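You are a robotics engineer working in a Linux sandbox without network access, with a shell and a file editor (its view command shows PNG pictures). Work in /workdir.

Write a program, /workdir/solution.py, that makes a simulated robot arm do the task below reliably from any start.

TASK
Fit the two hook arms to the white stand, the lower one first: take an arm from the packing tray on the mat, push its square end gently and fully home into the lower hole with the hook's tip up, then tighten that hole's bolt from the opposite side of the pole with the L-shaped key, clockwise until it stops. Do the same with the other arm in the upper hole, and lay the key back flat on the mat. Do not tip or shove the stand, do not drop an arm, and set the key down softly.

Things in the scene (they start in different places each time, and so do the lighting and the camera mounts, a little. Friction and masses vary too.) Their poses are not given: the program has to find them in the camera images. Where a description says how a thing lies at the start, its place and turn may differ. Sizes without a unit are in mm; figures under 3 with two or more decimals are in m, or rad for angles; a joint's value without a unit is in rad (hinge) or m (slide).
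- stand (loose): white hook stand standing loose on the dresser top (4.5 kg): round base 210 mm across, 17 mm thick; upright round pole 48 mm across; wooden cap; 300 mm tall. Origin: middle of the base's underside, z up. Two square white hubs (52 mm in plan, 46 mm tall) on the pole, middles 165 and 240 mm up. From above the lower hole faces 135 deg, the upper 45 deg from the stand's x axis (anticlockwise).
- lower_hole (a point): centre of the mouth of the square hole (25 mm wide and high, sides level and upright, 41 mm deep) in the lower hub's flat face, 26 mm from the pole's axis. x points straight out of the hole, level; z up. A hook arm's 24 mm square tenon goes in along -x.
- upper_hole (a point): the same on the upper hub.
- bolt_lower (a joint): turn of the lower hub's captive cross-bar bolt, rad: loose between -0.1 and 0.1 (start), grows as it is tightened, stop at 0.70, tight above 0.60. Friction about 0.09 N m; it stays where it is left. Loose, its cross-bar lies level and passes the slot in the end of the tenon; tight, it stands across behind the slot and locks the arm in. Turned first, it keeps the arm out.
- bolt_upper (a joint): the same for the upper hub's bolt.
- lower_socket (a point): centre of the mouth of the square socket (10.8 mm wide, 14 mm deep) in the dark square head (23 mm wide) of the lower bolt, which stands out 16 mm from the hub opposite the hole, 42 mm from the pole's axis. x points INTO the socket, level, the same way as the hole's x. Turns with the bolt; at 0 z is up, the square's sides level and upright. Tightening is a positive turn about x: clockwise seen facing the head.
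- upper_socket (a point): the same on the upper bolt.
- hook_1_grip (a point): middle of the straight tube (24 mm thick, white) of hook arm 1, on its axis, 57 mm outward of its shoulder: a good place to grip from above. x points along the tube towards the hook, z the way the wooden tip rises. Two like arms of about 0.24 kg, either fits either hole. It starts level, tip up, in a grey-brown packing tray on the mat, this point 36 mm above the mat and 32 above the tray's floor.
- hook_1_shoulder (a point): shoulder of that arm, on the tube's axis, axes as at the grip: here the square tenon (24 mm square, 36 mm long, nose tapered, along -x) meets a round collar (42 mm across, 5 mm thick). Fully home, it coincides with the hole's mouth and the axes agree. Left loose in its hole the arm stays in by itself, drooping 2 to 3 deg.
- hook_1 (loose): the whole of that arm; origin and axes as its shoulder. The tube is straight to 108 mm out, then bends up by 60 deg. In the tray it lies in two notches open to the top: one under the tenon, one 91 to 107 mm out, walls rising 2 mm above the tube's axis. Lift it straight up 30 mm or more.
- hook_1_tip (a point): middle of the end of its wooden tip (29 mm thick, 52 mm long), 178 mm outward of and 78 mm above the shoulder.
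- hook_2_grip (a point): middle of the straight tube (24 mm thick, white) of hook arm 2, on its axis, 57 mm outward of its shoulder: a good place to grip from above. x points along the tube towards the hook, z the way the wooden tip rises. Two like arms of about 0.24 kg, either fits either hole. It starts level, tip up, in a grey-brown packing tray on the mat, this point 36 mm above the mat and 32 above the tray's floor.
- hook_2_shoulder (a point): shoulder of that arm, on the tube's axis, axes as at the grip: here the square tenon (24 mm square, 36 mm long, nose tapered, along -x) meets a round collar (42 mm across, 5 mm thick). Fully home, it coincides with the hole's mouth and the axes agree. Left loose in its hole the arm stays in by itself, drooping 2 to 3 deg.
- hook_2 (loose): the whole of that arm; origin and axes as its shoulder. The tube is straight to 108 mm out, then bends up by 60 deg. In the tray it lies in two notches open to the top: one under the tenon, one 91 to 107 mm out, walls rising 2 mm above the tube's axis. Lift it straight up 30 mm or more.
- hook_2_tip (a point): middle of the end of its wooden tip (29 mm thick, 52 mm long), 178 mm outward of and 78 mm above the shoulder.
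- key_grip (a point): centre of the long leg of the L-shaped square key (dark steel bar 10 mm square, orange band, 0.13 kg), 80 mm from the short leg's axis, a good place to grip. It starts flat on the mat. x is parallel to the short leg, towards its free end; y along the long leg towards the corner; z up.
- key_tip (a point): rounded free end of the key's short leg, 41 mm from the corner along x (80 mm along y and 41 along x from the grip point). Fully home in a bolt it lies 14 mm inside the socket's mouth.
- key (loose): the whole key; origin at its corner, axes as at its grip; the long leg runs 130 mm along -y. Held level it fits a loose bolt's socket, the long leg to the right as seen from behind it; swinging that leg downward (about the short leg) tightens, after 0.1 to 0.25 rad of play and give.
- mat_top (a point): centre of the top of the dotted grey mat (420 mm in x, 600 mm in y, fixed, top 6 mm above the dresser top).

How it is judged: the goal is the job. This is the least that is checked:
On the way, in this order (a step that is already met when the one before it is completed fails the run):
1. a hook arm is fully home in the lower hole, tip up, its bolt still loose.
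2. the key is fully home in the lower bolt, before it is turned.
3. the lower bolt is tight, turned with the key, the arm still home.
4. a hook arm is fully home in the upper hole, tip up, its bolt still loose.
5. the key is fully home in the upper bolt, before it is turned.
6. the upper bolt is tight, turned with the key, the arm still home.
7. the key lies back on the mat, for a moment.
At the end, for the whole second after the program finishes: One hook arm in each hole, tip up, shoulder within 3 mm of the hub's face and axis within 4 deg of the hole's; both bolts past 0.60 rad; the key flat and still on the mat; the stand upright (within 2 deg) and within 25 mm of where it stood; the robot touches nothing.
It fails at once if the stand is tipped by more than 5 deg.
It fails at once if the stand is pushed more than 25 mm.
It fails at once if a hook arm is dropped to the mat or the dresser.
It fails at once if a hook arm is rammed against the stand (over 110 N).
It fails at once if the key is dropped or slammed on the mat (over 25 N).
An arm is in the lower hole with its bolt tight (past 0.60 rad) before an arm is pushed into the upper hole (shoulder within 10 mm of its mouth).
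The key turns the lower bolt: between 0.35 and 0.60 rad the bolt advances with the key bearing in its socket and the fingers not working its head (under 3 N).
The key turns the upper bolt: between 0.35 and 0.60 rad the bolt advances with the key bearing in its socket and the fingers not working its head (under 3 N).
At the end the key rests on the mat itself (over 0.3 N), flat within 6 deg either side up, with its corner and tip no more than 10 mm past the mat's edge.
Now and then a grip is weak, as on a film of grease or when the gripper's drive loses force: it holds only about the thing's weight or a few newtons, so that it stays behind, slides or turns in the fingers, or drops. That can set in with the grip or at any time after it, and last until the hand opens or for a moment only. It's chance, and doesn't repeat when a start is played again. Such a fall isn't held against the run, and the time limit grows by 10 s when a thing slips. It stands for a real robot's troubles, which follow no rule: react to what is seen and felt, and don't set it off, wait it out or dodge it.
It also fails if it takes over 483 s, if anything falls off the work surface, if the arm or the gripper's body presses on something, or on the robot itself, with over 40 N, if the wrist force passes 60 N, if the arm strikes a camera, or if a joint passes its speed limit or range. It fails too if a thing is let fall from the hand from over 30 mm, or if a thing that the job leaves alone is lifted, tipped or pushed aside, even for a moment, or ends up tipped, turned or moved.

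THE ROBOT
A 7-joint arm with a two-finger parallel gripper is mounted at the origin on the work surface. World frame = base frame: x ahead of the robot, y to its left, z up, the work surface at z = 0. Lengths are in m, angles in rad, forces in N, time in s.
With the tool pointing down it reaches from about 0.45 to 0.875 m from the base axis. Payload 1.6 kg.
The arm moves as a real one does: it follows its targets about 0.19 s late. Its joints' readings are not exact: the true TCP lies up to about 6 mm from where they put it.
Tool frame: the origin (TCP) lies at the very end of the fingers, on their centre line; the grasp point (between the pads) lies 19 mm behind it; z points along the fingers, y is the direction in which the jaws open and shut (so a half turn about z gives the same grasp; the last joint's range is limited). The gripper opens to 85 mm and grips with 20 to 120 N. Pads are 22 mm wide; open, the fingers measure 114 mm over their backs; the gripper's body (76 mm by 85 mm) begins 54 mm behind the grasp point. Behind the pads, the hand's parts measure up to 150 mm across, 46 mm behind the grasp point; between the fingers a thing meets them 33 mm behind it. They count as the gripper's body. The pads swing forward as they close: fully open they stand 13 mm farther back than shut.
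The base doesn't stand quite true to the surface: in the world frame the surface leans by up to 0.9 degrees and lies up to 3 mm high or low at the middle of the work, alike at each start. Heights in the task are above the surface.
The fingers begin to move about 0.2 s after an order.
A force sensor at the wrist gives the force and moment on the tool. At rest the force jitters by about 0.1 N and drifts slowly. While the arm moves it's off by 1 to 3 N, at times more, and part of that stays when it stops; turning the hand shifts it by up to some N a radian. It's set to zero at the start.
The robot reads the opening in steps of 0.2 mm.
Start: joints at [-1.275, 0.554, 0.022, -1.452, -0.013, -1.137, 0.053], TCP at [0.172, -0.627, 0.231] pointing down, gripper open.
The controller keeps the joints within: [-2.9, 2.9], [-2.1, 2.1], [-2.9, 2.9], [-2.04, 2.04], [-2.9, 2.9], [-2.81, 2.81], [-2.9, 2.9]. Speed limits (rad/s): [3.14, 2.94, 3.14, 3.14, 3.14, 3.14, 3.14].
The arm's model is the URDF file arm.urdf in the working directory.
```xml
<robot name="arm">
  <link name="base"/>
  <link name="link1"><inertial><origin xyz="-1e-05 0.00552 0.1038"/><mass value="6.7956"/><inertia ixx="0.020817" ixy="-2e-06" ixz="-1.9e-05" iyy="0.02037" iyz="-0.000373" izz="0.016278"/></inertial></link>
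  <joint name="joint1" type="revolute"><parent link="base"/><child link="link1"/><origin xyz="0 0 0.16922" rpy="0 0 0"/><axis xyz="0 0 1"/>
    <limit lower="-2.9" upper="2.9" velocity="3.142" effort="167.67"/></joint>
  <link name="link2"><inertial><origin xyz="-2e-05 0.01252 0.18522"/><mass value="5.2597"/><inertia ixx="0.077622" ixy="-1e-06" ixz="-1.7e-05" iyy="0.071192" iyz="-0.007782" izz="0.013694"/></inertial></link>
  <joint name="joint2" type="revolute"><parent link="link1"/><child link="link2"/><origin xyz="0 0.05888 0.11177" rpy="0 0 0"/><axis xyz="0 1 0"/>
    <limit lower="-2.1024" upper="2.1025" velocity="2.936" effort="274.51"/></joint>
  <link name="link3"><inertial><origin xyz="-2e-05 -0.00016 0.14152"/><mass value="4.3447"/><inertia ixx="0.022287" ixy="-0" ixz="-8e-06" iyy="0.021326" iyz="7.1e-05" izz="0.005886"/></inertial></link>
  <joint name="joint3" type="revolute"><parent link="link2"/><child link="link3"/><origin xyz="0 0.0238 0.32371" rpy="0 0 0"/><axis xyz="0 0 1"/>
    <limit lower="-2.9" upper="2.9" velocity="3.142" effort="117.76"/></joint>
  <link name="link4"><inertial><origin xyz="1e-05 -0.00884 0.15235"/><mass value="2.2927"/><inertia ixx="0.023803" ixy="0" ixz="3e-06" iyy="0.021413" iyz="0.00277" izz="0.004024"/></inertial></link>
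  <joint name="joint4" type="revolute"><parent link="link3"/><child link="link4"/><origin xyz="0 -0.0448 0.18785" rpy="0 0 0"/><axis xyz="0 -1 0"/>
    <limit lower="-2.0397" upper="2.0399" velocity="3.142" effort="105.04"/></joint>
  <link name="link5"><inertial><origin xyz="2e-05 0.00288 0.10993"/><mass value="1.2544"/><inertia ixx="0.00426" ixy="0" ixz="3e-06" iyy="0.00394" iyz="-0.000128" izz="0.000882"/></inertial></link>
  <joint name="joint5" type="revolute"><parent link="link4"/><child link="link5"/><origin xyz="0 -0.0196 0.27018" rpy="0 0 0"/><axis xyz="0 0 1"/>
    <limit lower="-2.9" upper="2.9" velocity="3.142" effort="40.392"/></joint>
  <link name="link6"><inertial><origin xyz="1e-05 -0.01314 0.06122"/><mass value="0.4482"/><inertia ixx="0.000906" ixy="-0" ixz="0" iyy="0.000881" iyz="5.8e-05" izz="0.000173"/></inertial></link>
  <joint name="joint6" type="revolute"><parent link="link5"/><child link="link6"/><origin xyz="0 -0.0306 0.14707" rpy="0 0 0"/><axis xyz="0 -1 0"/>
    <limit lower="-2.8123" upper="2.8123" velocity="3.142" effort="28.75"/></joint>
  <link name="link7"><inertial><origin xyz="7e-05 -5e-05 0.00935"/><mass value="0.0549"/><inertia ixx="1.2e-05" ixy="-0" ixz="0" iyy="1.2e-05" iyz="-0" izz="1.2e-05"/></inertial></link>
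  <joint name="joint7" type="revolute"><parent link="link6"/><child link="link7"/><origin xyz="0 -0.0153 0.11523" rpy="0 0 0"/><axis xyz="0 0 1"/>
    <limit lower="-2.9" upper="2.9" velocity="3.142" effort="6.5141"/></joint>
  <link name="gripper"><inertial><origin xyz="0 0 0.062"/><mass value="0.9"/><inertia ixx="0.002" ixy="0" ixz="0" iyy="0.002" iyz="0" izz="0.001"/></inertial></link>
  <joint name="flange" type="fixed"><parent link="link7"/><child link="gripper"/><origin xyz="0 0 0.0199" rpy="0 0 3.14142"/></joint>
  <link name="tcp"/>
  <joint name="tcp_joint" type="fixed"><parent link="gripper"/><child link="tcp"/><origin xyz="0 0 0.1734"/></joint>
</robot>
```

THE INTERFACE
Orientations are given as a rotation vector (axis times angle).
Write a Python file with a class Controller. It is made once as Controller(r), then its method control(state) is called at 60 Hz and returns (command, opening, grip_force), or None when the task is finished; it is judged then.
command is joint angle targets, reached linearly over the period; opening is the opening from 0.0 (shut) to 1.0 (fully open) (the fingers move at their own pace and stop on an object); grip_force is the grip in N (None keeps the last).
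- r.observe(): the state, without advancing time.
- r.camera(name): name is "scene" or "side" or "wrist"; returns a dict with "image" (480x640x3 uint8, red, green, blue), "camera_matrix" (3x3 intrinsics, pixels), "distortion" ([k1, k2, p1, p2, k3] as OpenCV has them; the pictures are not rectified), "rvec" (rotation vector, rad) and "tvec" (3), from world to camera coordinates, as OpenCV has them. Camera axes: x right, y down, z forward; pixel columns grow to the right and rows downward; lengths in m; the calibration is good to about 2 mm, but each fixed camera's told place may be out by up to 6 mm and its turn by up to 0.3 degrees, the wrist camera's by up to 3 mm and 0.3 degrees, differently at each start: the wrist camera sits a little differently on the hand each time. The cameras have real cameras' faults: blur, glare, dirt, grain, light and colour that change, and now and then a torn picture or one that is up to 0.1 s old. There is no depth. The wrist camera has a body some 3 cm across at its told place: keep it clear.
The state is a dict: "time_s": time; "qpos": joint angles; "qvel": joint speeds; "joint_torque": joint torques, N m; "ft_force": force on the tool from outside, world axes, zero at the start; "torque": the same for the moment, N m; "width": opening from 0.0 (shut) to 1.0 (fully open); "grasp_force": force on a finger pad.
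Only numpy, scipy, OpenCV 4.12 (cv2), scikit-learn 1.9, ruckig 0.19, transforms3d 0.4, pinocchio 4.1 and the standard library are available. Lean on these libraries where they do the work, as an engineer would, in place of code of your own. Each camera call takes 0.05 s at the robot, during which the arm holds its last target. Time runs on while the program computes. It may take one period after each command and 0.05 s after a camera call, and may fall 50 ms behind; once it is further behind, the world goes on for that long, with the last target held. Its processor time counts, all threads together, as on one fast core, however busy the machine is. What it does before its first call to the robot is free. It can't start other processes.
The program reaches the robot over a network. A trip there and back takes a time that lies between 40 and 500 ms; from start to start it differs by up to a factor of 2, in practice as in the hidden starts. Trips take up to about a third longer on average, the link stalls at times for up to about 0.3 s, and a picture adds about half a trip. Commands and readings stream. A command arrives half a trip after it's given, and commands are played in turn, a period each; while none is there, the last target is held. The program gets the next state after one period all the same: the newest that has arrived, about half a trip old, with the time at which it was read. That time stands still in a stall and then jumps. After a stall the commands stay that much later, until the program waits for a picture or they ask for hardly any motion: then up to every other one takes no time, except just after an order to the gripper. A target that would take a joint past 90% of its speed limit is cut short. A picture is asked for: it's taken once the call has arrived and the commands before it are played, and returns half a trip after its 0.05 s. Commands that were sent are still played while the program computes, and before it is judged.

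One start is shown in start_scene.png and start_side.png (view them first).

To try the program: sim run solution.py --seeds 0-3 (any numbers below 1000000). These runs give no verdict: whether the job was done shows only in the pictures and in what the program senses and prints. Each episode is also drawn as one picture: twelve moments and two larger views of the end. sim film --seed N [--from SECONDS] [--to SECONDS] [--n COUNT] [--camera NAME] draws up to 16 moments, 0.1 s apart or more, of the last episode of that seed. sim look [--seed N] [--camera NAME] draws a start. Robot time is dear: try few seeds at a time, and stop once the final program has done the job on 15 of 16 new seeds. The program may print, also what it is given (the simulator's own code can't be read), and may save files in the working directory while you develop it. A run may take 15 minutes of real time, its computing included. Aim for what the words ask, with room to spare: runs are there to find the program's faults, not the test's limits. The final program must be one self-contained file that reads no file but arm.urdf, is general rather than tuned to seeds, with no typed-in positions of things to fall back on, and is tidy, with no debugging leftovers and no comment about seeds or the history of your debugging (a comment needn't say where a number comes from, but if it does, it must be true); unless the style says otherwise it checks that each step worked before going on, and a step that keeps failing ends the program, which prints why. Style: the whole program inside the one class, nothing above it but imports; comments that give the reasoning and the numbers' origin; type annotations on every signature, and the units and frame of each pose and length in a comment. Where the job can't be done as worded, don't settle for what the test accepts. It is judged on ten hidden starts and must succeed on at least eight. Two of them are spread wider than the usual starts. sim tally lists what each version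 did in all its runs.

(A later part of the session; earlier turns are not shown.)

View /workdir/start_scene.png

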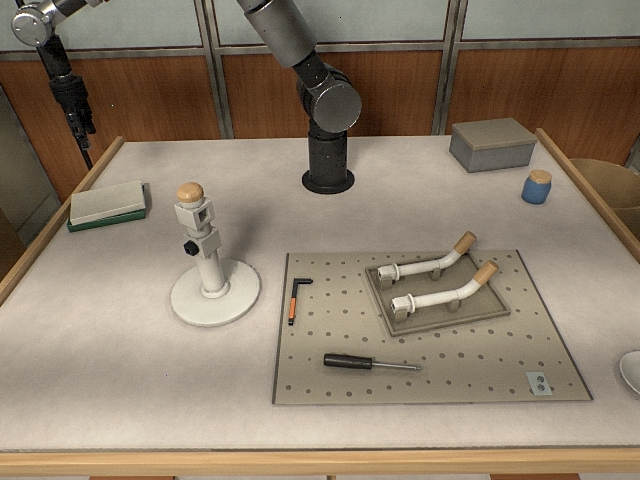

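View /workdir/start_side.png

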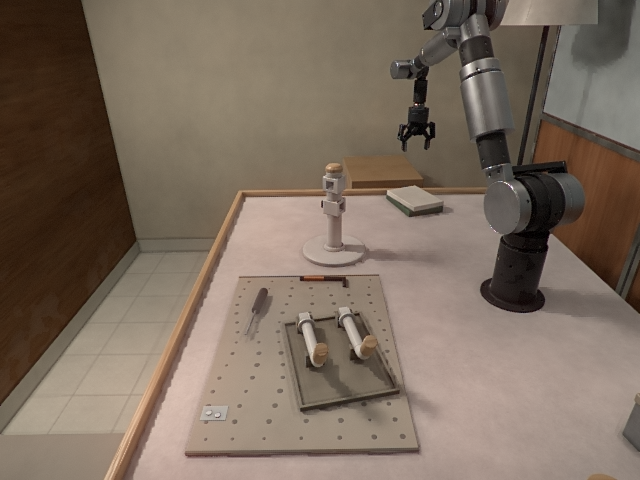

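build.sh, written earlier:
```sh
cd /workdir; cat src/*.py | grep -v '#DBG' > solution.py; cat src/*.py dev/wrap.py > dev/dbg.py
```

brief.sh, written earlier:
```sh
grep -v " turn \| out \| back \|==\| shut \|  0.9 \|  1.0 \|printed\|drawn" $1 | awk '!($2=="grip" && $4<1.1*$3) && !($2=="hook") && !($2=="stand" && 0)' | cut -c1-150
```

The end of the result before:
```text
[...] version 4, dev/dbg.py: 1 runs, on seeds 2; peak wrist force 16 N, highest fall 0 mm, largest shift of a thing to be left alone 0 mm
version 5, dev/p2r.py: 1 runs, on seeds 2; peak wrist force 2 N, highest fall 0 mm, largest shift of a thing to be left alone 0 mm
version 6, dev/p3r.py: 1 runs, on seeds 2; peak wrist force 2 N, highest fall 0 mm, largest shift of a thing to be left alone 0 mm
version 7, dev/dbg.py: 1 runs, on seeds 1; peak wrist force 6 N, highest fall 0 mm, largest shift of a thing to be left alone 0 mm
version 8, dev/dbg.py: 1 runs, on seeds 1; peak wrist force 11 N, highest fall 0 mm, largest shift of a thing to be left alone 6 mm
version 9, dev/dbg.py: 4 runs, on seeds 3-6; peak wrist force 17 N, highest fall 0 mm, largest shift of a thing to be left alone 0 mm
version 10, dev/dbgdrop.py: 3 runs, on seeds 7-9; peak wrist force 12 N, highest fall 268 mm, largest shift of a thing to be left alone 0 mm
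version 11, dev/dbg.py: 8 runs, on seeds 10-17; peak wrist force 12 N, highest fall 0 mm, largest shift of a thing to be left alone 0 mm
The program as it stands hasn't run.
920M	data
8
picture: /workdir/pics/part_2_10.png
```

```bash
cd /workdir; cat > dev/ih.py <<'E'
from util import *
for f,t in [('2201645',86),('2200390',88),('2218921',80),('2220689',229),('2215984',84),('2215937',189),('2218849',184)]:
    d,s,V=load(f); i=min((i for i,p in enumerate(d['pics']) if p['args'][0]=='scene'),key=lambda i:abs(d['pics'][i]['t']-t))-1; at(d,s,i); k=s.key; vs=V[i:i+3]; e=k.pose; tool=s.tool_pose(vs[0].joints); G=np.linalg.inv(tool)@e
    slides=s.grid(0.0015,0.024,0,0.012)@tool[:3,:3].T
    sc,g=s.search(vs,k,[tool@s.pose(ry=a)@G for a in s.grid(.04,1.7)[:,0]],slides)
    sc2,g2=s.search(vs,k,[s.turned(k,g,a*tool[:3,1]) for a in s.grid(.01,.06)],s.grid(0.0004,0.002,0,0.002)@tool[:3,:3].T)
    o=lambda p:(s.between(e,p)*1e3)[1:4]
    print(f,round(sc,3),o(g),round(sc2,3),o(g2),o(s.fit(vs,k,g,[.002]*3+[.03]*3)),o(s.fit(vs,k,g,[3e-4,.002,.002,.03,.002,.002])),o(s.fit(vs,k,g2,[3e-4,.002,.002,.03,.002,.002],(3,2))))
E
python3 dev/ih.py
```

```text
2201645 0.224 [  -1.47  -13.94 -120.  ] 0.221 [  -1.    -13.32 -110.  ] [  -1.16  -13.22 -107.17] [  -1.19  -13.17 -107.15] [  -0.96  -13.27 -100.8 ]
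2200390 0.219 [  -1.46  -10.93 -120.  ] 0.22 [  -1.06  -11.73 -120.  ] [  -1.36  -10.77 -117.18] [  -1.92  -10.43 -128.16] [  -1.03  -11.03 -111.95]
2218921 0.205 [  -1.45  -10.92 -120.  ] 0.207 [  -1.31  -10.48 -100.  ] [  -1.48  -10.26 -113.87] [  -1.46  -10.3  -113.61] [  -1.38  -10.27 -111.07]
2220689 0.18 [  -1.46   -9.42 -120.  ] 0.186 [  -1.39   -9.6  -110.  ] [  -1.16   -9.86 -105.86] [  -1.15   -9.91 -106.05] [  -1.14   -9.91 -105.7 ]
2215984 0.202 [ 0.  -1.5  0. ] 0.202 [ -0.8   -1.73 -10.  ] [-0.35 -0.5  -3.6 ] [-0.39 -0.37 -3.13] [-0.18 -2.01 -3.19]
2215937 0.196 [-0.  0. -0.] 0.197 [-0.4  -0.18 10.  ] [-0.35  0.59  4.87] [-0.36  0.65  4.66] [-0.34  0.61  5.14]
2218849 0.14 [-0.  0.  0.] 0.145 [-0.4 -0.   0. ] [-0.27  0.55  4.6 ] [-0.04 -2.09 -1.39] [-0.07 -2.01 -1.42]
```

```bash
cd /workdir; cp src/10_geom.py /tmp/geom.bak; PYTHONPATH=dev python3 - <<'E'
from ed import F
f=F('src/10_geom.py')
f.rep('''            edges = part.edges
            if part.sides:
                _, y, z = self.mapped(np.linalg.inv(pose @ part.frame), eye)
''','''            edges, seen_from = part.edges, self.mapped(np.linalg.inv(pose @ part.frame), eye)
            if part.dark:
                # A dark box shows only its silhouette: edges with just one face turned to the eye.
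                faces = abs(edges[:, :3]) > part.half - 1e-9
                facing = np.sign(edges[:, :3]) * seen_from > part.half
                edges = edges[(faces & facing).sum(1) == 1]
            if part.sides:
                _, y, z = seen_from
''')
f.rep("solid: bool = True) -> Record:","solid: bool = True, dark: bool = False) -> Record:")
f.rep("solid=solid, sides=False,","solid=solid, sides=False, dark=dark,"); f.rep("solid=True, sides=sides,","solid=True, sides=sides, dark=False,")
f.rep("(-5, 36), bar, bar), self.box(leg, (-5, 130), bar, bar),","(-5, 36), bar, bar, dark=True),\n                self.box(leg, (-5, 130), bar, bar, dark=True),")
E
sh build.sh; python3 dev/ih.py; python3 dev/ky.py | grep -v final; sed -n '1,5p' dev/plan.py > dev/f.py; python3 dev/f.py
```

```text
2201645 0.247 [  -1.47  -12.44 -120.  ] 0.246 [  -1.4   -11.42 -110.  ] [ -1.21 -10.01 -95.94] [  -1.34  -10.31 -101.76] [ -1.37 -10.01 -99.87]
2200390 0.236 [  -1.46  -10.93 -120.  ] 0.238 [  -1.62  -12.57 -140.  ] [  -1.1    -9.43 -111.29] [  -1.18   -9.67 -113.96] [  -1.03  -10.7  -114.02]
2218921 0.215 [  -1.45  -10.92 -120.  ] 0.218 [  -0.91  -10.08 -100.  ] [  -1.35  -10.76 -112.93] [  -1.29  -11.21 -112.93] [  -1.31  -10.42 -110.18]
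2220689 0.209 [  -1.46   -9.42 -120.  ] 0.217 [  -1.39   -9.6  -110.  ] [  -1.16   -8.47 -103.05] [  -1.19   -8.39 -102.89] [  -1.04   -9.52 -102.14]
2215984 0.208 [ 0.  -1.5  0. ] 0.209 [-0.4 -1.5  0. ] [-0.22 -0.65 -0.45] [-0.33 -0.71 -2.96] [-0.05 -2.22 -0.11]
2215937 0.23 [ 0.  -1.5 -0. ] 0.23 [ 0.  -1.1 -0. ] [-0.27  0.11  3.18] [-0.21 -0.14  4.41] [-0.14 -0.81  4.77]
2218849 0.172 [ 0.  -1.5  0. ] 0.175 [-0.01  0.15 20.  ] [-0.17 -0.29  0.16] [ 0.07 -1.94 -0.04] [-0.03 -1.24  1.95]
2192683 [0.28 0.04] [-0.28 -0.03] [0.33 0.2 ] [0.11 0.07]
2201645 [0.15 0.1 ] [-0.09  0.03] [-0.08  0.43] [ 0.02 -0.04]
2200948 [0.13 0.04] [-0.11  0.09] [ 0.03 -0.21] [-0.01 -0.03]
2201094 [0.25 0.05] [-0.42  0.03] [ 0.14 -0.19] [ 0.01 -0.03]
2200390 [0.38 0.09] [-0.17  0.21] [-0.15  0.33] [-0.07  0.15]
0.17345664 [ 0.  0.  0. -0. -0. -0.] 0.488558292388916 [array([0.48, 0.35, 0.11]), array([0.47, 0.27, 0.03]), array([0.37, 0.48, 0.01])]
 the stand 0.196 [0.146] 11
[ 572.26 -237.92    0.      0.      0.     -7.  ]
 hook arm 1 0.16 [0.134] 10
[470.07 197.01  42.     0.    -0.    65.  ]
 hook arm 2 0.147 [0.077] 11
[560.48 156.37  42.     0.    -0.    65.  ]
 the key 0.188 [0.118] 12
[459.39  32.21  11.     0.    -0.    81.  ]
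3.805692672729492
```

```bash
cd /workdir; PYTHONPATH=dev python3 - <<'E'
from ed import F
f=F('src/05_job.py')
f.rep("4, 1, -0.2, -1, -1.7, -2.4, -3.2)","4, 0.6, -0.1, -0.6, -1.1, -1.6, -2.3, -3.2)")
f.rep("            elif short > 0.006 and hunts and (yield from self.hunt(goal, offset, load, zero, short < stops[0] / 1000)):\n                hunts -= 1\n            else:\n                break\n",
"""                continue
            # The grip gives about 0.3 mm/N, so the nose stands that much farther out than is read.
            entered = short * 1000 - 0.3 * load[0] < stops[0] - 0.5
            if short < 0.006 or not hunts:
                break
            if not (yield from self.hunt(goal, offset, load, zero, entered)):
                break
            hunts -= 1
""")
f.rep('''        self.read_bolt((yield from self.inspect(level, 195)), level, -0.1, 0.75)
        # Half way between tight (0.60 rad) and the stop (0.70 rad).
        if self.bolts[level] < 0.65:''','''        yield from self.check_bolt(level)
        if self.bolts[level] < self.TIGHT:''')
f.rep('''            self.read_bolt((yield from self.inspect(level, 195)), level, -0.1, 0.75)
        if self.bolts[level] > 0.65:''','''            yield from self.check_bolt(level)
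        if self.bolts[level] >= self.TIGHT:''')
f.rep('''    def read_bolt(''','''    def check_bolt(self, level: int) -> Generator:
        """See how far a bolt is turned; one that seems short of tight gets a second view."""
        views = yield from self.inspect(level, 195)
        self.read_bolt(views, level, -0.1, 0.75)
        if self.bolts[level] < self.TIGHT:
            self.read_bolt(views + (yield from self.inspect(level, 165)), level, -0.1, 0.75)

    def read_bolt(''')
f.rep("            pose = self.fit(views, thing, guess, [0.002] * 3 + [0.03] * 3)\n        change","            twist = 0.005 if thing is self.key else 0.03  # rad; flat sides stay flat on the pads\n            pose = self.fit(views, thing, guess, [0.002, 0.002, 0.002, 0.03, twist, twist])\n        change")
f=F('dev/wrap.py'); f.rep("pickle.dump(dict(log=s.log,pics=s.pics,","pickle.dump(dict(log=s.log[::2],pics=s.pics[:10]+s.pics[10:][-48:],")
E
rm data/run_221* data/run_2209*; cat > dev/drop.py <<'E'

Logged=Controller
class Controller(Logged):
    """Test only: lets things swing in the fingers, and ends the first push short."""
    n=0; pushes=0
    def loosen(s,thing,gap,step):
        while 1:
            s.opening=gap/.085; gap+=step
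            yield from s.settle()
            u=s.support(s.look('wrist'),thing,thing.pose,3); s.say('loosen',gap*1e3,s.states[-1]['grasp_force'],u)
            if u<.3 or s.states[-1]['grasp_force']<1: break
        yield from s.set_gap(0)
    def grasps(s,thing):
        g=super().grasps(thing)
        return [s.pose(y=-.03)@g[0]] if thing is s.key and s.n==0 else g
    def pick(s,thing,grasp):
        yield from super().pick(thing,grasp)
        if thing is s.key and s.n==0:
            s.n=1; yield from s.glide(s.pose(z=.08)@s.tool_now()); yield from s.loosen(thing,.0090,.00012)
    def push(s,home,stops,zero):
        s.pushes+=1
        if s.pushes==1: stops=stops[:6]
        if s.pushes==3: home=home@s.pose(0,.003,-.003)
        if s.held is not s.key and home[2,3]>.2 and s.pushes<6: home=home@s.pose(0,.003,.001)
        return super().push(home,stops,zero)
E
sh build.sh; sim run dev/dbgdrop.py --seeds 18-19 > r4.txt; sh brief.sh r4.txt; grep -c Both r4.txt
```

```text
seed 18: ran (93.95 s, 8.89 s of it while the program computed)
  peaks (forces smoothed over 0.04 s; joint_speed as a share of its limit): {'wrist_N': 9.9, 'joint_speed': 0.46}
      28.0 cal 0.06 [39 18 24 22  0 27 18 17 36] [-0.45  5.21  0.76 -3.04 -4.05 -1.67 -1.73  0.32 -1.9  -2.07  3.02 -4.81 -0.43 -0.71 -0.73  1.04  4.9
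      28.0 the stand [ 478.69 -325.21    0.14    0.01   -0.03  -23.86] [ -2.22 -19.33  19.98] [0.89 0.7  0.69 0.69 0.81]
      28.0 the key [446.15 -40.3   11.01   0.02  -0.    95.67] [-10.26   5.37 -23.21] [0.8  0.79 0.91 0.77]
      28.0 bolt 0 0.08 [ 0.1  -0.12 -0.44 87.67] 0.675
      28.0 bolt 1 -0.04 [ -0.07  -0.35  -0.1  -54.84] 0.695
      63.1 stand [-0.12 -0.15  0.05 -0.09 -0.12 -1.02] 0.77
      63.1 seated [ 9.29 -0.31 -0.56 14.26 80.76 15.32] 0.709
    63 s, fit_arm: the arm is not seen home (gap 9.3 mm); trying again.
      79.2 push [-9.  0.  0.  0.  0.  0.] 9.017 [ 1.89  1.38 -3.5  -0.05 -0.27  0.03] 98
      83.2 push [  0.1    0.08  -0.43   0.   -11.06   0.  ] -0.146 [-4.07  1.91  0.45 -0.02 -0.16  0.02] 98
      84.3 push [  0.1    0.23  -0.43   0.   -12.97   0.  ] -0.12 [-6.09  3.1   2.18  0.01 -0.05  0.01] 98
      90.2 stand [-0.12 -0.13  0.06 -0.09 -0.11 -0.92] 0.757
      90.2 seated [ 0.96 -0.18 -0.14 11.04 55.52 27.06] 0.597
    Traceback (most recent call last):
      File "/workdir/dev/dbgdrop.py", line 1465, in control
        try: out=super().control(st)
                 ~~~~~~~~~~~~~~~^^^^
      File "/workdir/dev/dbgdrop.py", line 101, in control
        next(self.job)
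        ~~~~^^^^^^^^^^
      File "/workdir/dev/dbgdrop.py", line 117, in run
        yield from self.insist(self.tighten, level)
      File "/workdir/dev/dbgdrop.py", line 125, in insist
        return (yield from step(*arguments))
                ^^^^^^^^^^^^^^^^^^^^^^^^^^^
      File "/workdir/dev/dbgdrop.py", line 245, in tighten
        if self.bolts[level] >= self.TIGHT:
                                ^^^^^^^^^^
    AttributeError: 'Controller' object has no attribute 'TIGHT'
    
    saved data/run_2222592.pkl deque([36, 35, 37, 36, 36], maxlen=5)
seed 19: ran (91.32 s, 9.03 s of it while the program computed)
  peaks (forces smoothed over 0.04 s; joint_speed as a share of its limit): {'wrist_N': 7.92, 'joint_speed': 0.45}
      27.8 cal 0.111 [47 27 30 22  0 27 21 11 33] [ 1.07  3.95  0.56 -4.38 -3.48 -0.89 -1.54 -2.45  1.69 -0.62 -1.72  0.8   0.7   4.14 -0.18 -0.28 -0.
      27.8 the stand [ 526.77 -302.36    0.01    0.02    0.    -24.01] [ -4.53  -4.53 -17.62] [0.82 0.72 0.71 0.76 0.81]
      27.8 the key [512.7   26.72  11.02  -0.01  -0.01 106.92] [-2.04  3.44 16.04] [0.9  0.76 0.87 0.72]
      27.8 bolt 0 0.06 [-0.41 -0.25 -0.06 53.84] 0.713
      27.8 bolt 1 0.04 [ 0.01  0.08 -0.53 12.92] 0.75
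      62.5 stand [-0.35 -0.17  0.03 -0.09 -0.16 -1.18] 0.764
      62.5 seated [ 9.19 -0.1  -0.38 15.52 79.98 17.05] 0.7
    63 s, fit_arm: the arm is not seen home (gap 9.2 mm); trying again.
      78.2 push [-9.  0.  0.  0.  0.  0.] 8.834 [ 1.66  0.64 -3.18 -0.04 -0.29  0.02] 98
      81.9 push [  0.1    0.    -0.35   0.   -12.41   0.  ] 0.127 [-5.57  1.22  1.34 -0.05 -0.12 -0.01] 98
      87.5 stand [-0.36 -0.18  0.03 -0.09 -0.18 -0.77] 0.786
      87.5 seated [ 1.06 -0.11 -0.11  8.23 42.75 16.68] 0.695
    Traceback (most recent call last):
      File "/workdir/dev/dbgdrop.py", line 1465, in control
        try: out=super().control(st)
                 ~~~~~~~~~~~~~~~^^^^
      File "/workdir/dev/dbgdrop.py", line 101, in control
        next(self.job)
        ~~~~^^^^^^^^^^
      File "/workdir/dev/dbgdrop.py", line 117, in run
        yield from self.insist(self.tighten, level)
      File "/workdir/dev/dbgdrop.py", line 125, in insist
        return (yield from step(*arguments))
                ^^^^^^^^^^^^^^^^^^^^^^^^^^^
      File "/workdir/dev/dbgdrop.py", line 245, in tighten
        if self.bolts[level] >= self.TIGHT:
                                ^^^^^^^^^^
    AttributeError: 'Controller' object has no attribute 'TIGHT'
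    
    saved data/run_2222568.pkl deque([34, 33, 30, 31, 34], maxlen=5)
2 run
0
```

```bash
cd /workdir; PYTHONPATH=dev python3 - <<'E'
from ed import F
import re
f=F('src/00_head.py')
f.rep("    SENSOR","    TIGHT = 0.65  # rad, half way from the task's tight (0.60) to the bolt's stop (0.70)\n    SENSOR")
f.rep("        self.slipped = False","        self.tare = np.zeros(6)  # wrench() when last nothing was touched\n        self.slipped = False")
f=F('src/20_vision.py')
f.rep('''guess: Array) -> Array:
        """The pose (world frame) of a thing that lies as guessed, within 15 mm and 0.15 rad."""''','''guess: Array, reach: float = 0.015) -> Array:
        """The pose (world frame, m) of a thing on the table, guessed to reach (m) and 0.15 rad."""''')
f.rep("self.grid(0.0015, 0.015, 0.015) @","self.grid(reach / 10, reach, reach) @")
f=F('src/05_job.py')
f.rep("            thing.pose = thing.place =","            guess = self.locate(views[:2], thing, guess, 0.035)  # seen up to 20 mm out\n            thing.pose = thing.place =")
s=f.s
s=s.replace("self.felt(zero, ","self.felt(").replace(", zero: Array","").replace(", zero)",")").replace("load, zero, entered","load, entered").replace("stops, self.wrench())","stops)")
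s=s.replace("        zero = self.wrench()\n        stops","        stops").replace("        zero = self.wrench()\n","").replace("zero, tool = self.wrench(), poses","tool = poses")
f.s=s
f.rep("        self.grip = np.linalg.inv(self.tool_now()) @ thing.pose\n","        self.grip = np.linalg.inv(self.tool_now()) @ thing.pose\n        self.tare[2] -= thing.weight\n")
f=F('src/30_motion.py')
f.rep("def felt(self, zero: Array, frame","def felt(self, frame"); f.rep("self.wrench() - zero","self.wrench() - self.tare"); f.rep("Force and moment beyond zero, in the axes and about the origin of frame (world, m).","Contact force (N) and moment (N m) in the axes and at the origin of frame (world, m).")
f.rep('''                yield from self.tick()
        yield from self.settle()
''','''                yield from self.tick()
        yield from self.settle()
        self.tare = self.wrench()  # each big move leaves the sensor with a new offset
''')
f=F('dev/mock.py'); f.s=f.s.replace("(s,z,f)","(s,f)").replace("(s,t,z)","(s,t)").replace("stops,z)","stops)").replace("x>=0],z","x>=0]"); f.w()
f=F('dev/drop.py'); f.rep(",zero)",")")
E
sh build.sh; grep -n "zero\b" solution.py; python3 dev/mock.py 0 2; awk 'length>100{print FILENAME": "FNR": "$0}' solution.py; sed -n '108,720p' solution.py > /tmp/a; head -c 29000 /tmp/a
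```

```text
743:        for axis in np.flatnonzero(half) if drawn else []:
0 [ 558.28 -324.93  -22.2 ] [596.72   0.67 116.1 ] solution.py: 296:         if not self.held and (np.linalg.norm(now - then) > 0.01 or self.key.pose[2, 2] ** 2 < 0.995):
solution.py: 308:         return [self.key.place @ middle @ self.pose(ry=np.pi * over, rz=turn) @ np.linalg.inv(middle)
solution.py: 323:                          key=lambda o: 12 * abs(o[0] - places[0]) + abs(o[1]) + abs(o[2]) + o[3] / 9)
solution.py: 351:         """Joints to come from 60 mm, grip (grasp: thing's frame) and lift it from pose (world, m)."""
solution.py: 366:         # No useful grip can be had where it lies, so first move it, lying as it does, to bare table.
solution.py: 390:         for above in (0.001, 0) if self.flat(thing, thing.pose) is not None else (0.01, 0.003, 0.002, 0.001, 0):
solution.py: 503:             yield from self.glide(goal @ self.pose(-stops[0] / 1000 - 0.004), 0.05, plug, rest=False)
solution.py: 504:         for stop in [-stop / 1000 for stop in stops[:-1] if -stop / 1000 > start] + [-stops[-1] / 1000]:
solution.py: 535:         ring = [np.array([0, radius * np.cos(turn), radius * np.sin(turn), roll * (-1) ** index, 0, 0])
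solution.py: 546:             yield from self.glide(self.nudged(goal, trial) @ self.pose(-retreat), 0.04, plug, rest=False)
solution.py: 559:         options = product((0, -0.4, 0.4, -0.9, 0.9, np.pi), (1, 0.6, 0.3, -0.3), (0, 0.04, 0.09, 0.16))
solution.py: 581:                     if np.mean(abs(view.slopes[at]).max(1) > 0.04) < 0.01 and view.grey[at].mean() > 0.8:
solution.py: 653:             level = self.pose(*local[:2, 3], height, rx=np.pi * (local[2, 2] < 0), rz=self.heading(local))
solution.py: 662:         middle, bearing = self.mapped(thing.pose, thing.middle), self.heading(thing.pose @ thing.bar)
solution.py: 668:         pose = self.fit(views, thing, self.tumble(views, thing, thing.pose)[1], [0.003] * 3 + [0.03] * 3)
solution.py: 671:         if self.support([view for view in views if view.name == "wrist"], thing, thing.pose) < self.SEEN:
solution.py: 758:         return Record(frame=frame @ self.pose(middle), round=True, solid=True, sides=sides, dark=False,
solution.py: 819:                       self.box(here, (-18, 18), (side * (10 + 0.7 * half), side * (63 + 0.28 * half)), (-110, -62),
solution.py: 946:         pixels = np.int32(edges.pixels[:, :, None] + 0.5 + np.tensordot(edges.change, shifts, (2, 1)))
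solution.py: 947:         return view.ridges.take(pixels[:, 1] * 640 + pixels[:, 0] + np.int32(layer % 12 * 640 * 480)[:, None], mode="clip").sum(0)
solution.py: 1039:     def locate(self, views: list[Record], thing: Record, guess: Array, reach: float = 0.015) -> Array:
solution.py: 1041:         poses = [self.turned(thing, guess, turn * self.table[:3, 2]) for turn in self.grid(0.025, 0.15)]
solution.py: 1046:         """Climb to the best pose nearby (world frame, m), with all six freedoms; gives its score."""
solution.py: 1050:                 poses = [self.turned(thing, pose, turn * about) for turn in self.grid(step, 4 * step)]
solution.py: 1069:             if rim.min() <= patch.min() + 0.6 * depth or max(width, height) > 2.5 * min(width, height):
solution.py: 1159:                     meetings.append((rank + other_rank + 100 * (first[2] > 0.12), (first + second) / 2))
solution.py: 1168:             spots += self.unclaimed([eye + ray * (height - eye[2]) / ray[2] for ray in rays], thing)[:6]
solution.py: 1179:         score, _, _, pose = max([judge(spot, turn + np.radians(extra)) for _, turn, spot, _ in coarse[:12]
solution.py: 1256:             (half + 4, -10, 8), (half + 8, -30, 13), (half + 15, -52, 20), (43 + 0.28 * half, -82, 23))]
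solution.py: 1265:             centres.append(np.linspace(self.data.oMi[6].translation, self.data.oMi[4].translation, 7))
solution.py: 1373:         order.max_velocity, order.max_acceleration, order.max_jerk = [speed], [3 * speed], [20 * speed]
            print(f"Giving up: {why}.")
            return None
        return self.joints, self.opening, self.grip_force

    # ------------------------------------------------------------------- the job

    def run(self) -> Generator:
        """The whole job. Level 0 is the lower hub, 1 the upper."""
        yield from self.insist(self.survey)
        for level in (0, 1):
            yield from self.insist(self.fit_arm, level)
            yield from self.insist(self.tighten, level)
            yield from self.insist(self.return_key)

    def insist(self, step: Callable[..., Generator], *arguments: int) -> Generator:
        """Try a step up to five times."""
        for tries_left in range(4, -1, -1):
            try:
                return (yield from step(*arguments))
            except self.Setback as why:
                if not tries_left:
                    raise self.Setback(f"{step.__name__} keeps failing: {why}") from why
                print(f"{self.states[-1]['time_s']:.0f} s, {step.__name__}: {why}; trying again.")
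                yield from self.settle()

    def survey(self) -> Generator:
        """Find everything, see it closely from several sides, and calibrate on those views."""
        yield from self.settle()
        *views, wrist = self.look("scene", "side", "wrist")
        self.mount = np.linalg.inv(self.tool_pose(wrist.joints)) @ self.camera_pose(wrist)
        for thing in self.things:
            thing.pose, thing.views = None, list(views)
        for thing in self.things:
            thing.pose = self.find(views, thing)
        # What to see, from which side of it (deg), the hand's lean (rad) and the range (m). The
        # stand's sides show both bolts and both holes; the variety is what calibration needs.
        stand, key = [self.stand], [self.key]
        for things, side, lean, distance in (
                (stand, 245, 0.45, 0.23), (stand, 335, 0.45, 0.23), (stand, 90, 0.45, 0.23),
                (key, -180, 0.4, 0.28), (key, -90, 0.45, 0.24),
                (self.hooks, -90, 0.2, 0.3), (self.hooks, 20, 0.3, 0.32)):
            target = np.mean([self.mapped(thing.pose, thing.middle) for thing in things], axis=0)
            bearing = self.heading(things[0].pose) + np.radians(side)
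            views.append((yield from self.go_look(target, bearing, lean, distance)))
            for thing in things:
                thing.views.append(views[-1])
        self.calibrate(views)
        for thing in self.things:
            guess = self.table @ self.pose(*thing.pose[:2, 3], thing.height,
                                           rz=self.heading(thing.pose))
            guess = self.locate(views[:2], thing, guess, 0.035)  # seen up to 20 mm out
            thing.pose = thing.place = self.locate(thing.views, thing, guess)
            if self.support(thing.views[2:], thing, thing.pose) < self.SEEN:
                raise self.Setback(f"the close views don't confirm {thing.name}")
        # From afar a quarter turn of the stand looks much the same; the close views decide.
        quarters = [self.stand.pose @ self.pose(rz=count * np.pi / 2) for count in range(4)]
        _, self.stand.pose = self.search(self.stand.views, self.stand, quarters, np.zeros((1, 3)))
        for level in (0, 1):
            self.read_bolt(self.stand.views[2:], level, -0.1, 0.1)

    def hole(self, level: int) -> Array:
        """The pose of an arm that is home in this hole (world frame, m)."""
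        return self.stand.pose @ self.hub(level) @ self.pose(0.026)

    def socket(self, level: int) -> Array:
        """The pose of the level key home in this bolt (world frame, m)."""
        # The corner is 41 mm behind the tip, which is 14 mm inside a mouth 42 mm from the axis.
        return self.stand.pose @ self.hub(level) @ self.pose(-0.069)

    def sits_in(self, hook: Record, level: int, least: float = 0.0) -> bool:
        """Whether more than least (m) of the arm's 36 mm tenon is in this hole."""
        x, y, z = self.between(self.hole(level), hook.pose)[:3]
        return -0.01 < x < 0.036 - least and np.hypot(y, z) < 0.012

    def fit_arm(self, level: int) -> Generator:
        """Push an arm home into the hole, let go, and see that it is home."""
        if self.held and (self.slipped or self.weak()) and self.reach(self.grip, [self.held.place]):
            yield from self.put_back()
        for hook in self.hooks:
            if hook.moved:
                yield from self.find_again(hook)
        # An arm already in the hole comes first, then the most upright one: an arm that lies on
        # its side needs a level hand, which has more room at the upper hole.
        free = [hook for hook in self.hooks if not (level and self.sits_in(hook, 0))]
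        hook = self.held or max(free, key=lambda h: (self.sits_in(h, level), h.pose[2, 2]))
        if not self.held:
            yield from self.take(hook, [self.entry(level)])
        if not self.sits_in(hook, level):
            yield from self.present([self.entry(level)])
        # Stops in mm short of home: close where the taper enters and where the collar lands, and
        # a little past home to build up force.
        stops = (34, 31.5, 29, 23, 16, 9, 4, 0.6, -0.1, -0.6, -1.1, -1.6, -2.3, -3.2)
        short, _ = yield from self.push(self.hole(level), stops)
        if not -0.002 < short < 0.002:
            self.check_grip()
        if not self.sits_in(hook, level, 0.018):  # too shallow to be let go
            yield from self.glide(self.tool_pose(self.joints) @ self.grip @ self.pose(0.035),
                                  0.03, self.grip)
            yield from self.inspect(level, 50)
            raise self.Setback("the arm would not go into its hole")
        yield from self.let_go()
        views = (yield from self.inspect(level, -70)) + self.look("scene", "side")
        drooping = self.hole(level) @ self.pose(ry=0.04)
        outward = np.arange(0, 0.025, 0.0005)[:, None] * drooping[:3, 0]
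        _, guess = self.search(views, hook, [drooping @ self.pose(ry=extra)
                                             for extra in np.arange(-0.03, 0.08, 0.01)], outward)
        hook.pose = self.fit(views, hook, guess, [2e-3, 3e-4, 3e-4, 0.02, 0.01, 0.02])
        hook.moved = self.support(views, hook, hook.pose) < self.SEEN
        gap = self.between(self.hole(level), hook.pose)[0]
        # Drooping on its collar's rim, an arm that is home stands 1 mm out.
        if hook.moved or gap > 0.002:
            raise self.Setback(f"the arm is not seen home (gap {gap * 1000:.1f} mm)")

    def entry(self, level: int) -> list[Array]:
        """An arm's poses (world frame, m) from 24 mm clear of the hole to home, and one
        above home that leaves the hand room to withdraw."""
        return [self.hole(level) @ self.pose(x, 0, z) for x, z in ((0.06, 0), (0, 0), (0, 0.03))]

    def swings(self, level: int) -> list[list[Array]]:
        """The key's poses (world frame, m) from 22 mm clear of the bolt to the end of the turn.

        First with the long leg to the right; then down or left, for a key that fell over.
        """
        # The square has 0.08 rad of play each way, so the hand need not lean far towards the pole.
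        start = max(self.bolts[level], -0.06)
        return [[self.socket(level) @ self.pose(x, rx=turn + quarters * np.pi / 2) for x, turn in
                 ((-0.036, start), (0, start), (0, 0.5), (0, 1.03), (-0.036, 0.75))]
                for quarters in range(3)]

    def tighten(self, level: int) -> Generator:
        """Seat the key in the bolt, turn it to the stop, draw it out, and see that it is tight."""
        if self.held and (self.slipped or self.weak()):
            yield from self.put_back()
        if self.key.moved:
            yield from self.find_again(self.key)
        if self.bolts[level] is None:
            yield from self.check_bolt(level)
        if self.bolts[level] >= self.TIGHT:
            return
        if not self.held:
            yield from self.take(self.key, self.swings(level))
        _, home, *_ = yield from self.present(self.swings(level))
        if self.weak():
            raise self.Setback("the grip on the key has gone weak")
        stops = (12, 9.5, 7, 3, 0, -1, -1.7, -2.4, -3.2)  # mm short of home
        short, aim = yield from self.push(home, stops)
        seated = -0.003 < short < 0.001
        if seated:
            self.bolts[level] = None
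            aim = yield from self.turn_bolt(level, aim)
        plug = self.grip @ self.key.plug
        for back in (0.004, 0.006):
            aim = self.nudged(aim, self.give(self.felt(aim)) - [back, 0, 0, 0, 0, 0])
            yield from self.glide(aim, 0.02, plug)
        yield from self.glide(aim @ self.pose(-0.026), 0.05, plug)
        self.check_grip()
        yield from self.check_bolt(level)
        if self.bolts[level] < self.TIGHT:
            self.slipped = True
            raise self.Setback(f"the bolt stands at {self.bolts[level]:.2f} rad" if seated
                               else "the key would not seat in the bolt")

    def turn_bolt(self, level: int, aim: Array) -> Generator:
        """Turn the seated key until the stop is felt, then back into its play.

        aim is the target of the key's plug (world frame, m); the new one is returned.
        """
        plug = self.grip @ self.key.plug
        up = self.socket(level)[:3, :3].T @ aim[:3, 2]
        turn, torque = (np.arctan2(-up[1], up[2]) + 0.4) % (np.pi / 2) - 0.4, 0.0
        # The stop comes at 0.70 rad and up to 0.25 of play; 0.3 N m is thrice the bolt's friction.
        aim = aim @ self.pose(-0.0004)
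        while turn < 0.99 and (turn < 0.75 or torque < 0.3):
            load = self.felt(aim)
            step = self.give(load + [2.0, 0, 0, 0, 0, 0], axial=True)  # 2 N keeps it seated
            step[3] = min(0.28, 0.8 - turn) if turn < 0.79 else 0.1
            aim, turn = self.nudged(aim, step), turn + step[3]
            yield from self.glide(aim, 0.08, plug)
            torque = -self.felt(aim)[3]
        aim = aim @ self.pose(rx=0.72 - turn)
        yield from self.glide(aim, 0.08, plug)
        return aim

    def return_key(self) -> Generator:
        """Lay the key where it first lay, and see that it lies there."""
        if self.key.moved:
            yield from self.find_again(self.key)
        now, then = [self.mapped(pose, self.key.middle) for pose in (self.key.pose, self.key.place)]
        if not self.held and (np.linalg.norm(now - then) > 0.01 or self.key.pose[2, 2] ** 2 < 0.995):
< truncated lines 222-289 >
...     return (yield from self.pick(thing, grasp))
                useful.append(grasp)
        # No useful grip can be had where it lies, so first move it, lying as it does, to bare table.
        local = np.linalg.inv(self.table) @ thing.pose
        bottom = min(self.mapped(local, ball[:3])[2] - ball[3] for ball in self.balls(thing))
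        lie = self.pose(*-self.mapped(local, thing.middle)[:2], -bottom) @ local
        first = next((grasp for grasp in grasps if self.approach(thing, thing.pose, grasp)), None)
        for spot, turn in product(self.bare_spots() if first is not None else [], range(6)):
            place = self.table @ self.pose(*spot, rz=turn) @ lie
            if all(any(self.approach(thing, place, grasp) for grasp in some)
                   for some in ([first], useful[:3])):
                yield from self.pick(thing, first)
                yield from self.set_down([place], 0.004)
                return (yield from self.take(thing, plans))
        thing.moved = True
        raise self.Setback(f"{thing.name} lies where no useful grip can reach it")

    def pick(self, thing: Record, grasp: Array) -> Generator:
        """Grip the thing with the tool at grasp (thing's frame, m) and lift it."""
        tool, away = thing.pose @ grasp, self.lift(thing, thing.pose)
        path = self.approach(thing, thing.pose, grasp)
        self.opening = (thing.thickness + self.SPREAD) / self.STROKE
        yield from self.travel(path[0])
        if self.support(self.look("wrist"), thing, thing.pose, 4) < self.SEEN:
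            thing.moved = True
            raise self.Setback(f"{thing.name} is not where it was")
        for above in (0.001, 0) if self.flat(thing, thing.pose) is not None else (0.01, 0.003, 0.002, 0.001, 0):
            yield from self.glide(tool @ self.pose(z=-above))
            if np.linalg.norm(self.felt(tool)[:3]) > 5:
                thing.moved = True
                yield from self.glide(tool @ self.pose(z=-0.06))
                raise self.Setback(f"the fingers met something on the way to {thing.name}")
        yield from self.set_gap(0)
        self.held, self.slipped, thing.rest = thing, False, thing.pose
        self.grip = np.linalg.inv(self.tool_now()) @ thing.pose
        self.tare[2] -= thing.weight
        if self.weak() or abs(self.gap() - thing.thickness) > 0.004:
            yield from self.let_go()
            yield from self.measure(thing, self.look("wrist"), [1.3])
            raise self.Setback(f"the grip on {thing.name} is not sound")
        yield from self.glide(self.pose(*away / 20) @ tool, rest=False)
        self.grip_force = self.FIRM_GRIP
        yield from self.glide(self.pose(*away) @ tool)

    def weak(self) -> bool:
        """Whether the pads press with well under the force ordered."""
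        return np.mean([state["grasp_force"] for state in self.states]) < 0.7 * self.grip_force

    def let_go(self) -> Generator:
        """Open the fingers and draw them back."""
        thing, self.held, self.grip_force = self.held, None, self.LIGHT_GRIP
        yield from self.set_gap(thing.thickness + self.SPREAD)
        yield from self.back_off()

    def back_off(self) -> Generator:
        """Draw the hand straight back by 60 mm, or as far as the joints allow."""
        for distance in (0.06, 0.045, 0.03):
            goal = self.tool_pose(self.joints) @ self.pose(z=-distance)
            if self.margin(self.joints_for(goal, self.joints)) > 0.01:
                return (yield from self.glide(goal, 0.15))

    def present(self, plans: Sequence[list[Array]]) -> Generator:
        """Carry the held thing to the start of the first plan in reach, allowing for slips.

        A plan is a run of the thing's poses (world frame, m); the one chosen is returned.
        """
        for _ in range(3):
            for poses in plans:
                if path := self.reach(self.grip, poses):
                    yield from self.travel(path[0])
                    if not self.check_grip():
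                        return poses
                    break
        self.slipped = True
        raise self.Setback(f"{self.held.name} has slipped too much in the fingers")

    def put_back(self) -> Generator:
        """Set the held thing down where it first lay."""
        places = self.key_places() if self.held is self.key else [self.held.place]
        yield from self.set_down(places, 0.0035 if self.slipped else 0.001)

    def set_down(self, places: Sequence[Array], height: float) -> Generator:
        """Lower the held thing to one of the places (world frame, m), by feel from height (m)
        above it, and see where it came to lie."""
        thing, expected, pivots = self.held, self.grip, [np.eye(4)]
        if thing is self.key and self.slipped:
            # If the key has swung in the fingers, the hand leans up to 0.3 rad and the rest is
            # made up by pivoting the key on its lower end.
            side = np.sign(places[0][2, 2])
            lean = np.arctan2(self.grip[2, 1], -side * self.grip[2, 2])
            slope = lean - np.clip(lean, -0.3, 0.3)
            end = self.pose(y=0.0 if slope > 0 else -0.125)
            pivots = [end @ self.pose(rx=-side * each) @ np.linalg.inv(end)
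                      for each in np.linspace(slope, 0, 1 + int(np.ceil(abs(slope) / 0.2)))]
        poses = yield from self.present([[self.pose(z=0.05) @ place @ pivots[0], place @ pivots[0]]
                                         for place in places])
        if len(pivots) > 1 and np.linalg.norm(self.between(expected, self.grip)[3:]) > 0.1:
            raise self.Setback(f"{thing.name} has turned further in the fingers")
        place = poses[-1] @ np.linalg.inv(pivots[0])
        tool = poses[-1] @ np.linalg.inv(self.grip)
        yield from self.glide(self.pose(z=height) @ tool)
        self.grip_force = self.LIGHT_GRIP
        for pivot in pivots[1:]:
            tool[:3, 3] = (place @ pivot @ np.linalg.inv(self.grip))[:3, 3]
            if (yield from self.pressed(self.pose(z=height) @ tool)) > 10:
                height += 0.002
        # Hand on mat is 20 N/mm stiff (measured): a 0.5 mm step stays well under the 25 N limit.
        while (yield from self.pressed(self.pose(z=height) @ tool)) < 2.0:
            height -= 0.0005
            if height < -0.008:
                yield from self.back_off()
                raise self.Setback(f"nothing is felt under {thing.name}")
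        yield from self.let_go()
        thing.pose = place
        yield from self.measure(thing, self.look("wrist"), [1.3])

    def pressed(self, tool: Array) -> Generator:
        """Move the tool to this pose (world frame, m); returns the upward force on it (N)."""
        yield from self.glide(tool, 0.02)
        return self.felt(self.table)[2]

    @staticmethod
    def give(load: Array, axial: bool = False) -> Array:
        """A step (m, rad) that yields to a load on a plug, except in roll and, unless axial, x."""
        # Past the sensor's drift, 0.12 mm/N: a plug was measured 1 to 6 N/mm stiff.
        drift, most = np.repeat([0.7, 0.06], 3), np.repeat([8e-4, 0.01], 3)
        gains = [1.2e-4 * axial, 1.2e-4, 1.2e-4, 0, 0.02, 0.02]
        return np.clip((load - np.clip(load, -drift, drift)) * gains, -most, most)

    def push(self, home: Array, stops: Sequence[float]) -> Generator:
        """Step the held thing towards home (world frame, m) until it resists.

        stops are in mm short of home. Returns how far short it stood (m), and the last target
        of its plug (world frame, m).
        """
        plug, goal = self.grip @ self.held.plug, home @ self.held.plug
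        limit, hunts = self.PUSH, 2
        offset, start = np.zeros(6), self.between(goal, self.tool_now() @ plug)[0]
        if start < -stops[0] / 1000 - 0.006:
            yield from self.glide(goal @ self.pose(-stops[0] / 1000 - 0.004), 0.05, plug, rest=False)
        for stop in [-stop / 1000 for stop in stops[:-1] if -stop / 1000 > start] + [-stops[-1] / 1000]:
            offset[0] = stop
            # A block may be mere binding, so it has to outlast a step that only yields.
            for _ in range(3):
                yield from self.glide(self.nudged(goal, offset), 0.025, plug)
                load = self.felt(self.tool_now() @ plug)
                short = -self.between(goal, self.tool_now() @ plug)[0]
                if -load[0] < limit or np.linalg.norm(load[1:] * [1, 1, 0, 30, 30]) < -load[0]:
                    break
                offset += self.give(load)
            if -load[0] < limit:
                offset += self.give(load)
                continue
            # The grip gives about 0.3 mm/N, so the nose stands that much farther out than is read.
            entered = short * 1000 - 0.3 * load[0] < stops[0] - 0.5
            if short < 0.006 or not hunts:
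                break
            if not (yield from self.hunt(goal, offset, load, entered)):
                break
            hunts -= 1
        return short, self.tool_pose(self.joints) @ plug

    def hunt(self, goal: Array, offset: Array, load: Array, entered: bool) -> Generator:
        """Feel round a blocked plug for where it goes on; if found, change offset and return True.

        offset (m, rad) is the plug's step from goal (world frame, m), and load what blocks it.
        """
        plug, resistance = self.grip @ self.held.plug, -load[0]
        # With the nose entered, the side load points to the middle and the square behind it is
        # within about the play (0.5 mm). A nose on the face needs steps like its lead-in (2 mm).
        radius, retreat, roll = (0.0006, 0.002, 0.03) if entered else (0.003, 0.006, 0)
        ring = [np.array([0, radius * np.cos(turn), radius * np.sin(turn), roll * (-1) ** index, 0, 0])
                for index, turn in enumerate(np.radians([90, 270, 0, 180, 45, 225, 135, 315]))]
        leads = 6 * entered
        while ring:
            if leads and np.hypot(*load[1:3]) > 0.8:
                offset[1:3] += radius * load[1:3] / np.hypot(*load[1:3])
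                trial, leads = offset.copy(), leads - 1
            else:
                trial, leads = offset + ring.pop(0), 0
            yield from self.glide(self.tool_pose(self.joints) @ plug @ self.pose(-retreat), 0.04,
                                  plug, rest=False)
            yield from self.glide(self.nudged(goal, trial) @ self.pose(-retreat), 0.04, plug, rest=False)
            yield from self.glide(self.nudged(goal, trial), 0.025, plug)
            load = self.felt(self.tool_now() @ plug)
            if -load[0] < min(0.5 * resistance, 2.5):
                offset[:] = trial + self.give(load)
                return True
        return False

    # ------------------------------------------------------------------- looking

    def go_look(self, target: Array, bearing: float, lean: float, distance: float) -> Generator:
        """Aim the wrist camera at target (world frame, m) from a bearing (rad) and distance (m),
        the hand leaning that way (rad); what is out of reach is eased. Returns the view."""
        options = product((0, -0.4, 0.4, -0.9, 0.9, np.pi), (1, 0.6, 0.3, -0.3), (0, 0.04, 0.09, 0.16))
        for turn, share, back in sorted(options, key=lambda o: abs(o[0]) - o[1] + 6 * o[2]):
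            tool = self.pose(rx=np.pi, ry=lean * share, rz=bearing + turn)
            # Above the picture's middle, clear of the fingers, and beside what they hold.
            ray = np.array([0.25 if self.held else 0, -0.08, 1])
            tool[:3, 3] = target - tool[:3, :3] @ self.mapped(self.mount, ray * (distance + back))
            path = self.postures([tool], lambda path: self.clearance(path, self.STROKE) > 0.02)
            if path:
                yield from self.travel(path[0])
                return self.look("wrist")[0]
        raise self.Setback("no viewpoint is in reach")

    def bare_spots(self) -> list[Array]:
        """Places in easy reach (table frame, m) round which a fixed camera sees only bare top."""
        disc = [step for step in self.grid(0.003, 0.12, 0.12, 0) if np.linalg.norm(step) < 0.12]
        spots = []
        for view, spot in product(self.look("scene", "side"), self.grid(0.04, 0.8, 0.8, 0)):
            if 0.5 < np.linalg.norm(spot) < 0.8:
                pixels = np.int32(self.project(view, self.mapped(self.table, spot + disc))[0])
                if ((pixels >= 0) & (pixels < [640, 480])).all():
                    at = pixels[:, 1], pixels[:, 0]
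                    # Soft shadows pass; the edges of things, and the floor's darkness, don't.
                    if np.mean(abs(view.slopes[at]).max(1) > 0.04) < 0.01 and view.grey[at].mean() > 0.8:
                        spots.append(spot)
        return sorted(spots, key=lambda spot: np.linalg.norm(spot - self.stand.pose[:3, 3]))

    def inspect(self, level: int, side: float) -> Generator:
        """See a hub from a side (deg from its hole) and follow any shift of the stand; returns
        the views."""
        hub, stand, views = self.stand.pose @ self.hub(level), self.stand, []
        stand.shape = self.stand_shape(self.bolts)
        for turn in (0, -70 * np.sign(np.sin(self.heading(hub) + np.radians(side)))):
            bearing = self.heading(hub) + np.radians(side + turn)
            views.append((yield from self.go_look(hub[:3, 3], bearing, 0.45, 0.25)))
            pose = self.locate(views, stand, stand.pose)
            shift = self.between(stand.pose, pose)
            # One view is good to about 0.7 mm: within that, the survey's pose is the better one.
            if np.hypot(*shift[:2]) < 0.0008 and abs(shift[5]) < 0.015:
                return views
        if self.support(views, stand, pose) > self.SEEN:
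            for hook, each in product(self.hooks, (0, 1)):
                if self.sits_in(hook, each):
                    hook.pose = pose @ np.linalg.inv(stand.pose) @ hook.pose
            stand.pose = pose
        return views

    def check_bolt(self, level: int) -> Generator:
        """See how far a bolt is turned; one that seems short of tight gets a second view."""
        views = yield from self.inspect(level, 195)
        self.read_bolt(views, level, -0.1, 0.75)
        if self.bolts[level] < self.TIGHT:
            self.read_bolt(views + (yield from self.inspect(level, 1
Traceback (most recent call last):
  File "/workdir/dev/mock.py", line 41, in <module>
    s=make(i); print(i,show(s.stand.true)[[0,1,5]],show(s.key.true@s.pose(y=-.08))[[0,1,5]],end=' '); print('   ',np.array(s.go()),flush=True)
                                                                                                                           ~~~~^^
  File "/workdir/dev/mock.py", line 28, in go
    s.t+=1/60; o=Base.control(s,dict(time_s=s.t,qpos=q,width=s.opening,grasp_force=0,ft_force=np.zeros(3),torque=np.zeros(3)))
                 ~~~~~~~~~~~~^^^^^^^^^^^^^^^^^^^^^^^^^^^^^^^^^^^^^^^^^^^^^^^^^^^^^^^^^^^^^^^^^^^^^^^^^^^^^^^^^^^^^^^^^^^^^^^^^
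  File "/workdir/dev/dbg.py", line 103, in control
    next(self.job)
    ~~~~^^^^^^^^^^
  File "/workdir/dev/dbg.py", line 116, in run
    yield from self.insist(self.survey)
  File "/workdir/dev/dbg.py", line 127, in insist
    return (yield from step(*arguments))
            ^^^^^^^^^^^^^^^^^^^^^^^^^^^
  File "/workdir/dev/dbg.py", line 159, in survey
    guess = self.locate(views[:2], thing, guess, 0.035)  # seen up to 20 mm out
TypeError: M.locate() takes 4 positional arguments but 5 were given
```

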